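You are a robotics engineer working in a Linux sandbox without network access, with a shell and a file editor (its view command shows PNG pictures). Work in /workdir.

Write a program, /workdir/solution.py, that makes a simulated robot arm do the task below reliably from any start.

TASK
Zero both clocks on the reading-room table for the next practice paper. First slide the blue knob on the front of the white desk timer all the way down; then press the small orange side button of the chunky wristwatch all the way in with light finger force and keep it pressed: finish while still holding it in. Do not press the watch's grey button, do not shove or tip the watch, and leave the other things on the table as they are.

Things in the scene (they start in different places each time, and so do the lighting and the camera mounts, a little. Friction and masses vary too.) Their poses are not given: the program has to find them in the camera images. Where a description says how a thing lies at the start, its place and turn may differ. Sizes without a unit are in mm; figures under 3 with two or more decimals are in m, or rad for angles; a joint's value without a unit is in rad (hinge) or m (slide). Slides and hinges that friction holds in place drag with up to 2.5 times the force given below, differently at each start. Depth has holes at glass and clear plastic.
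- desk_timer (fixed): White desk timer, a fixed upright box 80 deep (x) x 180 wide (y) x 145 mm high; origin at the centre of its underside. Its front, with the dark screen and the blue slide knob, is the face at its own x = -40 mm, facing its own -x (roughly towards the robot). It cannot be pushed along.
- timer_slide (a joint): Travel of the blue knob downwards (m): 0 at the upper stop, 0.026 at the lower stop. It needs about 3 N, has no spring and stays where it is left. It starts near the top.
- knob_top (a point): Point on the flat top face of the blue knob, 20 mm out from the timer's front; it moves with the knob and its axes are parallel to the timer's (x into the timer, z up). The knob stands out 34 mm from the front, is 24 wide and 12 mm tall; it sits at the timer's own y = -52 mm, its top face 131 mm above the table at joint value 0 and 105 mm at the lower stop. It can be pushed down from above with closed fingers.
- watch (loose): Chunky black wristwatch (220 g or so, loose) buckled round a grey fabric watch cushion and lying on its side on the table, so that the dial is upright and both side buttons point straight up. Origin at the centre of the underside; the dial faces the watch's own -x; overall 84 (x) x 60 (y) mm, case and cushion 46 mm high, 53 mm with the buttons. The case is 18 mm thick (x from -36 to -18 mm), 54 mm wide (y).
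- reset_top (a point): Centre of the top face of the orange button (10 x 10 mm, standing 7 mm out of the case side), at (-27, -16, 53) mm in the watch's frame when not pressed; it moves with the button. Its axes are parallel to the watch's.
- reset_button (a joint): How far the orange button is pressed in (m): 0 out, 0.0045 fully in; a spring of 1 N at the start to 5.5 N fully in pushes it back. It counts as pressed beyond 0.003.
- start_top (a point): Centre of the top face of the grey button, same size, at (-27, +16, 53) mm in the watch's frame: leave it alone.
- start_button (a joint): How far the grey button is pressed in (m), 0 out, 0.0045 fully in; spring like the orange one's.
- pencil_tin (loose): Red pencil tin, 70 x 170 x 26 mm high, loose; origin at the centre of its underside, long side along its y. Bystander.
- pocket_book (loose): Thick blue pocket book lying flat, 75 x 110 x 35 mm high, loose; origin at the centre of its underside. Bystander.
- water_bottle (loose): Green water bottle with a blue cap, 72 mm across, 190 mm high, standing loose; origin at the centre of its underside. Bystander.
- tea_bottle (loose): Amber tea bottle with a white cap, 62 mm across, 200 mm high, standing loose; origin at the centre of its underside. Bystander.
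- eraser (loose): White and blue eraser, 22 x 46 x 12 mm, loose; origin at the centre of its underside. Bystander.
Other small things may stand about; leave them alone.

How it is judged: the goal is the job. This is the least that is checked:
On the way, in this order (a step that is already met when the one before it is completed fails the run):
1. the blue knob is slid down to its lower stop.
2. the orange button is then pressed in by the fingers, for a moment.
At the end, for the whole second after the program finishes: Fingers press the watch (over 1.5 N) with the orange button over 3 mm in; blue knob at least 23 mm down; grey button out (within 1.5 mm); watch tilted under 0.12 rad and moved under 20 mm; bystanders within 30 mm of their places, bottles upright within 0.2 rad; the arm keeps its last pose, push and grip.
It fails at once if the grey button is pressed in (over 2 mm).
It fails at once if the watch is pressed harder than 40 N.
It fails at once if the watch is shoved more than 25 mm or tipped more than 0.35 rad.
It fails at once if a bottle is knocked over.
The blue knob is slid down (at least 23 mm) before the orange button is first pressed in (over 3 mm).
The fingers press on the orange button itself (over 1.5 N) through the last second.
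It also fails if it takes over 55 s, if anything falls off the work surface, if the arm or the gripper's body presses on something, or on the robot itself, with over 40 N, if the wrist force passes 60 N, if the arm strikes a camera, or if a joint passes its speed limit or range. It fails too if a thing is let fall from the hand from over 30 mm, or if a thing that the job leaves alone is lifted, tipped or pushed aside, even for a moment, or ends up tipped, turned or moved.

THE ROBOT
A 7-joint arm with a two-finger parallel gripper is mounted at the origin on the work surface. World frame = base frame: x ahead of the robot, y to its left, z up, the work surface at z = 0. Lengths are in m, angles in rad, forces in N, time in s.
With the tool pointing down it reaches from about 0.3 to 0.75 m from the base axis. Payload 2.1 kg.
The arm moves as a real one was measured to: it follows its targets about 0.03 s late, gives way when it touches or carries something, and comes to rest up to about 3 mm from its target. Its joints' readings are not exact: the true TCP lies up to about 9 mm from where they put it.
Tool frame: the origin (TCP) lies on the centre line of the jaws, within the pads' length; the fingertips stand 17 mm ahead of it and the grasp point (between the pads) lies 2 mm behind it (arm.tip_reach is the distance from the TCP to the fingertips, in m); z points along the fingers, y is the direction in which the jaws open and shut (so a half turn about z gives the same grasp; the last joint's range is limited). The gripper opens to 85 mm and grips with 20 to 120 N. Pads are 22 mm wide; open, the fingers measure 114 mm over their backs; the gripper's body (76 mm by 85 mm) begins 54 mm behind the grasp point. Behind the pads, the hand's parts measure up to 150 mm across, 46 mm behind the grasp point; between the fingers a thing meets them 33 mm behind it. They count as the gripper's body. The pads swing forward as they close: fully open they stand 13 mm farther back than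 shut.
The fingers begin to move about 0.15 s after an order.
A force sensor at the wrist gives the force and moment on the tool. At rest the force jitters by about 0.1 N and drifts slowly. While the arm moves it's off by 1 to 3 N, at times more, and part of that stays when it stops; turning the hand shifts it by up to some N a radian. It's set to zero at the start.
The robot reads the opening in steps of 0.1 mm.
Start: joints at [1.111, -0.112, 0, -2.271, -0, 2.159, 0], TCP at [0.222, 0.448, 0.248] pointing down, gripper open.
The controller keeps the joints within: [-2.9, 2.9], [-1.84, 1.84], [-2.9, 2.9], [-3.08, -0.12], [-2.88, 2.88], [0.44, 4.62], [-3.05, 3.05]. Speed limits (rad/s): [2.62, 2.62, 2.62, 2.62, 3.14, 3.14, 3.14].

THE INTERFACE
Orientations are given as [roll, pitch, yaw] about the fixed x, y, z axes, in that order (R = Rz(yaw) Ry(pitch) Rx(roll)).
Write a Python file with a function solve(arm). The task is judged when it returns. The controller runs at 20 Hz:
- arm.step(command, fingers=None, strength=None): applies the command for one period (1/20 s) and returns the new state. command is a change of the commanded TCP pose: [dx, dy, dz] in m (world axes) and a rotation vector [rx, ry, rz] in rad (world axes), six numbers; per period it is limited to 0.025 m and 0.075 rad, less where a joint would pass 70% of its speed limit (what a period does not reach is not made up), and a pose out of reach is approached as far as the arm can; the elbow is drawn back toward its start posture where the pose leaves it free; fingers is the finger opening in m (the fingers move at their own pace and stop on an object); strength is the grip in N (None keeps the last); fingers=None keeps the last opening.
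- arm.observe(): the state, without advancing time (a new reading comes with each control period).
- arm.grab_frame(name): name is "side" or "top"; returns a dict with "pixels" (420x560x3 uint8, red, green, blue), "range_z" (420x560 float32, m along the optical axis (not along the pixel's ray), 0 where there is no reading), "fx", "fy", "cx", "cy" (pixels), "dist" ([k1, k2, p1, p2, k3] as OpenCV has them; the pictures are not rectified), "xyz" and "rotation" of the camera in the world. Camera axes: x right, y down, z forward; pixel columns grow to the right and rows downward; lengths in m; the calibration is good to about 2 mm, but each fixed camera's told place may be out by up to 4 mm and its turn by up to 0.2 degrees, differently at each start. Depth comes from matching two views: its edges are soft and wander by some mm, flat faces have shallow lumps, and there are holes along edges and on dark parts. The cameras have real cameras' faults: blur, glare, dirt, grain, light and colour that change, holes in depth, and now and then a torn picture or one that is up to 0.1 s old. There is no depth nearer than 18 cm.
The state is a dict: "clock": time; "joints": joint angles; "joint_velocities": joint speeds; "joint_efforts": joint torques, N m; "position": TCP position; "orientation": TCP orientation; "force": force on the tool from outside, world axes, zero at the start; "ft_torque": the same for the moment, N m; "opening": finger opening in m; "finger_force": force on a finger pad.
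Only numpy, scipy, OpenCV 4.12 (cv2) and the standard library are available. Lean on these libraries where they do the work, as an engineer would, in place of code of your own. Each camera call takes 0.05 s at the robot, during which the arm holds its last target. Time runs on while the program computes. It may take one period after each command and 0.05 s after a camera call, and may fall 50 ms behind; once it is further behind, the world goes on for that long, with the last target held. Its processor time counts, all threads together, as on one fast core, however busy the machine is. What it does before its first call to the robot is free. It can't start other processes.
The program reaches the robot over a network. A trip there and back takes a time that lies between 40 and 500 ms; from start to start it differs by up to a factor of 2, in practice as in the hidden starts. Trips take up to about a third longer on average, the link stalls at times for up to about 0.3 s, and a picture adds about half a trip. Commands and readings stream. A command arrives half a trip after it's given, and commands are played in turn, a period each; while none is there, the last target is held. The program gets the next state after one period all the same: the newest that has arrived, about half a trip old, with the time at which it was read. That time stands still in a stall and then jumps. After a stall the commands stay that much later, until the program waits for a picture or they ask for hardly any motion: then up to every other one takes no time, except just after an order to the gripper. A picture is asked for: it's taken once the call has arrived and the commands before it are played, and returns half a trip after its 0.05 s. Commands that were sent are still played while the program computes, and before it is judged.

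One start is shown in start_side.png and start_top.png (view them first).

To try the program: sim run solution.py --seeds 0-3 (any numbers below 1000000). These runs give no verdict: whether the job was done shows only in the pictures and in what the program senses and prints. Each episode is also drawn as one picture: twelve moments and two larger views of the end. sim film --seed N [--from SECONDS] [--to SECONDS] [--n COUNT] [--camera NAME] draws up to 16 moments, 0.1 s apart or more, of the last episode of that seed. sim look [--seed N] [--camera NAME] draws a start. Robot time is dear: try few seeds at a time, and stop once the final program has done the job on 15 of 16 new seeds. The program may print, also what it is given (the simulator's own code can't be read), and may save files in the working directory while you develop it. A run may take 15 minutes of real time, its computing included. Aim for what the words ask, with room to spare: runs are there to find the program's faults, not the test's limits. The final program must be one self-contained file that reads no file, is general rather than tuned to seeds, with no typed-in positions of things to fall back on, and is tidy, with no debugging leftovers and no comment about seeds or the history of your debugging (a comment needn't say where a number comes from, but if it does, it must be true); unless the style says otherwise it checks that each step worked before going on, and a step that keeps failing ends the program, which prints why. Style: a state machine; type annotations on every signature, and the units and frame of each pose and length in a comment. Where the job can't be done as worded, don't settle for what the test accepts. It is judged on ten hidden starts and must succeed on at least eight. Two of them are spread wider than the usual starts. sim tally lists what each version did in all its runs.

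View /workdir/start_side.png

View /workdir/start_top.png

```bash
cd /workdir; ls -la; sim --help; sim run --help; sim look --help; sim film --help; nproc; python3 -c "import numpy, scipy, cv2; print(numpy.__version__, scipy.__version__, cv2.__version__)"; python3 -c "import matplotlib"
```

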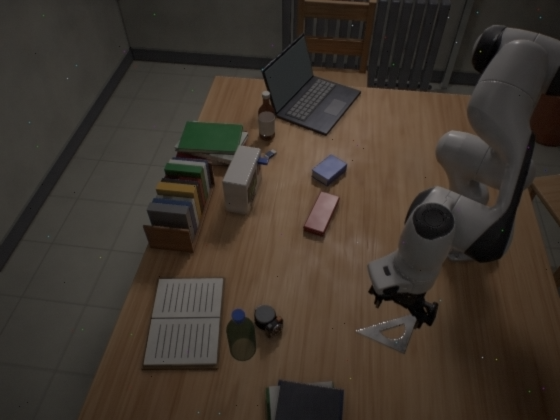

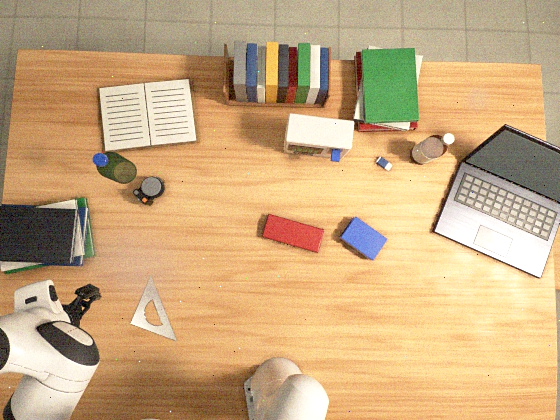

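```text
total 700
drwxr-xr-x  3 agent agent   4096 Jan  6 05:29 .
drwxr-xr-x 23 root  root    4096 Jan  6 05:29 ..
drwxr-xr-x  2 agent agent   4096 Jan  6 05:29 pics
-rw-r--r--  1 agent agent 230096 Jan  1  1970 start_side.png
-rw-r--r--  1 agent agent 469870 Jan  1  1970 start_top.png
usage: sim [-h] {run,look,film,tally} ...

positional arguments:
  {run,look,film,tally}

options:
  -h, --help            show this help message and exit
usage: sim run [-h] [--seeds SEEDS] [--film] program

positional arguments:
  program

options:
  -h, --help     show this help message and exit
  --seeds SEEDS
  --film
usage: sim look [-h] [--seed SEED] [--camera CAMERA]

options:
  -h, --help       show this help message and exit
  --seed SEED
  --camera CAMERA
usage: sim film [-h] [--seed SEED] [--from START] [--to STOP] [--n N]
                [--camera CAMERA]

options:
  -h, --help       show this help message and exit
  --seed SEED
  --from START
  --to STOP
  --n N
  --camera CAMERA
4
2.3.5 1.16.1 4.12.0
Traceback (most recent call last):
  File "<string>", line 1, in <module>
    import matplotlib
ModuleNotFoundError: No module named 'matplotlib'
```

```bash
cd /workdir; mkdir -p data; cat > cap.py <<'E'
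import numpy as np, pickle, time, os
def solve(arm):
    s=arm.observe(); print(s, arm.tip_reach, [a for a in dir(arm) if not a.startswith('_')])
    fr=[]
    for i in range(4):
        for n in ('top','side'):
            f=arm.grab_frame(n); f['name']=n; fr.append(f)
            print(n, arm.observe()['clock'])
    for f in fr[:2]: print({k:v for k,v in f.items() if k not in('pixels','range_z')})
    k=len(os.listdir('data'))
    pickle.dump(fr,open(f'data/s{k}_{os.getpid()}.pkl','wb'))
E
sim run cap.py --seeds 0-5; ls -la data pics; sim tally
```

```text
seed 0: ran (2.61 s)
  peaks (forces smoothed over 0.04 s; joint_speed as a share of its limit): {'wrist_N': 0.03, 'joint_speed': 0.0}
  printed:
    {'clock': 0.0, 'joints': array([ 1.11098264e+00, -1.12599174e-01,  3.32593610e-05, -2.27303342e+00,
           -2.89333096e-05,  2.15851392e+00,  3.25048608e-05]), 'joint_velocities': array([-0.00081234, -0.00064386, -0.00072935, -0.00032629,  0.00034662,
            0.00128473,  0.00020617]), 'joint_efforts': array([-5.34352589e-03, -2.68208715e+01, -9.21946558e-02,  2.36901935e+01,
            6.61803508e-01,  2.70765394e+00, -7.06327163e-02]), 'position': array([0.22143623, 0.44717547, 0.24774235]), 'orientation': array([3.14156481e+00, 1.92032395e-03, 1.11099922e+00]), 'force': array([0., 0., 0.]), 'ft_torque': array([-0.00173455, -0.00112197, -0.00260904]), 'finger_force': 0.0, 'opening': 0.085392} 0.017 ['PlanningError', 'grab_frame', 'observe', 'step', 'tip_reach']
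    top 0.125
    side 0.2667
    top 0.45
    side 0.6167
    top 0.8083
    side 0.9667
    top 1.1167
    side 1.275
    {'fx': 414.66249999999997, 'fy': 414.66249999999997, 'cx': 275.825, 'cy': 189.20000000000002, 'dist': array([ 0.16, -0.22,  0.  ,  0.  ,  0.  ]), 'xyz': array([0.39548266, 0.02173459, 1.2334528 ]), 'rotation': array([-3.02114149e+00, -2.10156160e-03, -1.57670985e+00]), 'name': 'top'}
    {'fx': 469.06125000000003, 'fy': 469.06125000000003, 'cx': 279.5, 'cy': 209.5, 'dist': array([0., 0., 0., 0., 0.]), 'xyz': array([0.43151261, 0.96298935, 1.17728381]), 'rotation': array([-2.41970428, -0.01302257, -3.01890454]), 'name': 'side'}
seed 1: ran (2.43 s)
  peaks (forces smoothed over 0.04 s; joint_speed as a share of its limit): {'wrist_N': 0.03, 'joint_speed': 0.0}
  printed:
    {'clock': 0.0, 'joints': array([ 1.11100358e+00, -1.12579982e-01,  4.05414865e-06, -2.27305426e+00,
           -2.30175062e-05,  2.15856931e+00, -8.88815262e-06]), 'joint_velocities': array([-0.00069451, -0.00034461,  0.00080802,  0.0003708 ,  0.00044777,
            0.00067308,  0.00043702]), 'joint_efforts': array([-4.63050293e-03, -2.68155660e+01, -8.96440759e-02,  2.36965092e+01,
            6.66529640e-01,  2.70969165e+00, -7.07157872e-02]), 'position': array([0.22144066, 0.44717824, 0.24772819]), 'orientation': array([3.14157308e+00, 1.90497006e-03, 1.11102926e+00]), 'force': array([0., 0., 0.]), 'ft_torque': array([ 0.00257462, -0.00589062,  0.0017428 ]), 'finger_force': 0.0, 'opening': 0.085392} 0.017 ['PlanningError', 'grab_frame', 'observe', 'step', 'tip_reach']
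    top 0.1083
    side 0.2583
    top 0.3917
    side 0.5417
    top 0.6833
    side 0.8167
    top 0.9583
    side 1.0917
    {'fx': 414.66249999999997, 'fy': 414.66249999999997, 'cx': 275.825, 'cy': 189.20000000000002, 'dist': array([ 0.16, -0.22,  0.  ,  0.  ,  0.  ]), 'xyz': array([0.38045019, 0.03155217, 1.25610018]), 'rotation': array([-3.01211725e+00,  2.03538785e-03, -1.59090088e+00]), 'name': 'top'}
    {'fx': 469.06125000000003, 'fy': 469.06125000000003, 'cx': 279.5, 'cy': 209.5, 'dist': array([0., 0., 0., 0., 0.]), 'xyz': array([0.43102351, 0.97752615, 1.1914618 ]), 'rotation': array([-2.42504525,  0.01479098, -3.05379562]), 'name': 'side'}
seed 2: ran (2.28 s)
  peaks (forces smoothed over 0.04 s; joint_speed as a share of its limit): {'wrist_N': 0.03, 'joint_speed': 0.0}
  printed:
    {'clock': 0.0, 'joints': array([ 1.11103177e+00, -1.12579265e-01,  1.75230723e-05, -2.27303537e+00,
           -4.58016911e-05,  2.15858611e+00,  5.06830937e-06]), 'joint_velocities': array([ 4.95774568e-04, -2.31013099e-05,  4.20907233e-04, -9.13749505e-04,
            3.48291957e-04,  2.61921474e-04,  1.87938781e-04]), 'joint_efforts': array([-5.43924037e-03, -2.68204359e+01, -9.75736667e-02,  2.36901357e+01,
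            6.63257024e-01,  2.70801403e+00, -7.63715269e-02]), 'position': array([0.22143103, 0.44719649, 0.24773785]), 'orientation': array([3.14155261e+00, 1.86999355e-03, 1.11106951e+00]), 'force': array([0., 0., 0.]), 'ft_torque': array([ 0.00064841,  0.0033828 , -0.0018424 ]), 'finger_force': 0.0, 'opening': 0.085392} 0.017 ['PlanningError', 'grab_frame', 'observe', 'step', 'tip_reach']
    top 0.1
    side 0.2167
    top 0.3417
    side 0.4583
    top 0.5917
    side 0.7083
    top 0.8333
    side 0.9583
    {'fx': 414.66249999999997, 'fy': 414.66249999999997, 'cx': 275.825, 'cy': 189.20000000000002, 'dist': array([ 0.16, -0.22,  0.  ,  0.  ,  0.  ]), 'xyz': array([0.3901263 , 0.04946394, 1.25917509]), 'rotation': array([-3.01786071, -0.02711211, -1.55594552]), 'name': 'top'}
    {'fx': 469.06125000000003, 'fy': 469.06125000000003, 'cx': 279.5, 'cy': 209.5, 'dist': array([0., 0., 0., 0., 0.]), 'xyz': array([0.42674365, 0.9802253 , 1.21286471]), 'rotation': array([-2.42341322e+00, -2.31759646e-03, -3.01290749e+00]), 'name': 'side'}
seed 3: ran (2.29 s)
  peaks (forces smoothed over 0.04 s; joint_speed as a share of its limit): {'wrist_N': 0.03, 'joint_speed': 0.0}
  printed:
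    {'clock': 0.0, 'joints': array([ 1.11101146e+00, -1.12583033e-01, -3.39348101e-06, -2.27303775e+00,
            5.16794580e-06,  2.15855828e+00,  1.16718573e-05]), 'joint_velocities': array([ 7.51573723e-05,  1.35933179e-04, -2.21014560e-04, -7.26133579e-04,
           -4.21028840e-05, -4.28863314e-04,  8.28560845e-05]), 'joint_efforts': array([-5.27059489e-05, -2.68181702e+01, -9.48036881e-02,  2.36852904e+01,
            6.63119089e-01,  2.71109351e+00, -6.96084925e-02]), 'position': array([0.2214379 , 0.44718418, 0.24773622]), 'orientation': array([-3.14158800e+00,  1.89644048e-03,  1.11099355e+00]), 'force': array([0., 0., 0.]), 'ft_torque': array([-0.00171352, -0.00238211, -0.00364266]), 'finger_force': 0.0, 'opening': 0.085392} 0.017 ['PlanningError', 'grab_frame', 'observe', 'step', 'tip_reach']
    top 0.0917
    side 0.2167
    top 0.3417
    side 0.4667
    top 0.5833
    side 0.7083
    top 0.8417
    side 0.9667
    {'fx': 414.66249999999997, 'fy': 414.66249999999997, 'cx': 275.825, 'cy': 189.20000000000002, 'dist': array([ 0.16, -0.22,  0.  ,  0.  ,  0.  ]), 'xyz': array([0.40338874, 0.03254118, 1.26050734]), 'rotation': array([-3.04677619,  0.00906818, -1.54753314]), 'name': 'top'}
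    {'fx': 469.06125000000003, 'fy': 469.06125000000003, 'cx': 279.5, 'cy': 209.5, 'dist': array([0., 0., 0., 0., 0.]), 'xyz': array([0.4111037 , 0.98492646, 1.17703598]), 'rotation': array([-2.39641642, -0.00659417, -3.02367969]), 'name': 'side'}
seed 4: ran (2.6 s)
  peaks (forces smoothed over 0.04 s; joint_speed as a share of its limit): {'wrist_N': 0.03, 'joint_speed': 0.0}
  printed:
    {'clock': 0.0, 'joints': array([ 1.11100852e+00, -1.12579100e-01,  1.16094629e-05, -2.27302096e+00,
           -1.86490542e-05,  2.15855685e+00, -3.37730509e-05]), 'joint_velocities': array([-2.39518687e-04, -6.67971033e-04, -4.31930492e-04, -1.36252369e-04,
            2.66946502e-04, -9.99857408e-05,  8.07668144e-05]), 'joint_efforts': array([-3.53524517e-03, -2.68247297e+01, -9.67425149e-02,  2.36911087e+01,
            6.60705521e-01,  2.71499870e+00, -7.76568001e-02]), 'position': array([0.22143904, 0.44719047, 0.24774173]), 'orientation': array([3.14157591e+00, 1.88500967e-03, 1.11106417e+00]), 'force': array([0., 0., 0.]), 'ft_torque': array([ 0.00676593, -0.00485957,  0.00726584]), 'finger_force': 0.0, 'opening': 0.085392} 0.017 ['PlanningError', 'grab_frame', 'observe', 'step', 'tip_reach']
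    top 0.125
    side 0.2833
    top 0.4417
    side 0.625
    top 0.7833
    side 0.95
    top 1.1083
    side 1.2583
    {'fx': 414.66249999999997, 'fy': 414.66249999999997, 'cx': 275.825, 'cy': 189.20000000000002, 'dist': array([ 0.16, -0.22,  0.  ,  0.  ,  0.  ]), 'xyz': array([0.38109612, 0.01873964, 1.26036318]), 'rotation': array([-3.00921677,  0.01398645, -1.55751297]), 'name': 'top'}
    {'fx': 469.06125000000003, 'fy': 469.06125000000003, 'cx': 279.5, 'cy': 209.5, 'dist': array([0., 0., 0., 0., 0.]), 'xyz': array([0.44674912, 0.95107163, 1.20594879]), 'rotation': array([-2.43343278, -0.00397189, -3.06878675]), 'name': 'side'}
seed 5: ran (2.93 s)
  peaks (forces smoothed over 0.04 s; joint_speed as a share of its limit): {'wrist_N': 0.03, 'joint_speed': 0.0}
  printed:
    {'clock': 0.0, 'joints': array([ 1.11101304e+00, -1.12601306e-01,  6.16414034e-06, -2.27306969e+00,
           -1.46708244e-05,  2.15853054e+00, -4.01158575e-05]), 'joint_velocities': array([-0.00040177, -0.00102442,  0.00018304, -0.00033886,  0.00031308,
           -0.00095487, -0.00038643]), 'joint_efforts': array([-1.32230606e-03, -2.68260183e+01, -9.18798778e-02,  2.36828482e+01,
            6.59748118e-01,  2.70669640e+00, -6.84675942e-02]), 'position': array([0.22142772, 0.44716824, 0.24772845]), 'orientation': array([3.14157985e+00, 1.93784563e-03, 1.11106741e+00]), 'force': array([0., 0., 0.]), 'ft_torque': array([-0.0005718 ,  0.00153053,  0.00245345]), 'finger_force': 0.0, 'opening': 0.085392} 0.017 ['PlanningError', 'grab_frame', 'observe', 'step', 'tip_reach']
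    top 0.1167
    side 0.4833
    top 0.6667
    side 0.8583
    top 1.0167
    side 1.2083
    top 1.4
    side 1.5833
    {'fx': 414.66249999999997, 'fy': 414.66249999999997, 'cx': 275.825, 'cy': 189.20000000000002, 'dist': array([ 0.16, -0.22,  0.  ,  0.  ,  0.  ]), 'xyz': array([0.38936501, 0.04404801, 1.24744841]), 'rotation': array([-3.02598976, -0.01707919, -1.58560639]), 'name': 'top'}
    {'fx': 469.06125000000003, 'fy': 469.06125000000003, 'cx': 279.5, 'cy': 209.5, 'dist': array([0., 0., 0., 0., 0.]), 'xyz': array([0.41514895, 0.97441121, 1.19579711]), 'rotation': array([-2.41352481,  0.01823294, -3.04581762]), 'name': 'side'}
6 run
data:
total 77216
drwxr-xr-x 2 agent agent     4096 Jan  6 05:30 .
drwxr-xr-x 4 agent agent     4096 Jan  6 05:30 ..
-rw-r--r-- 1 agent agent 13174123 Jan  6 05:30 s0_887.pkl
-rw-r--r-- 1 agent agent 13174123 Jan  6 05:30 s1_888.pkl
-rw-r--r-- 1 agent agent 13174123 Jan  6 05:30 s2_889.pkl
-rw-r--r-- 1 agent agent 13174123 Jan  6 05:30 s3_886.pkl
-rw-r--r-- 1 agent agent 13174123 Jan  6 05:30 s4_2502.pkl
-rw-r--r-- 1 agent agent 13174123 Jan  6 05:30 s5_2503.pkl

pics:
total 8
drwxr-xr-x 2 agent agent 4096 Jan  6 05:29 .
drwxr-xr-x 4 agent agent 4096 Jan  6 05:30 ..
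version 1, cap.py: 6 runs, on seeds 0-5; peak wrist force 0 N, highest fall 0 mm, largest shift of a thing to be left alone 0 mm
The program as it stands hasn't run.
```

```bash
cd /workdir; cat > v1.py <<'E'
import pickle,glob,numpy as np,cv2
fs=sorted(glob.glob('data/s*.pkl'))
for n in('top','side'):
    ims=[]
    for p in fs:
        fr=[f for f in pickle.load(open(p,'rb')) if f['name']==n]
        ims.append(np.mean([f['pixels'] for f in fr],0).astype(np.uint8)[...,::-1])
    cv2.imwrite(f'pics/all_{n}.png',np.vstack([np.hstack(ims[:3]),np.hstack(ims[3:6])]))
E
python3 v1.py
```

View /workdir/pics/all_top.png

View /workdir/pics/all_side.png

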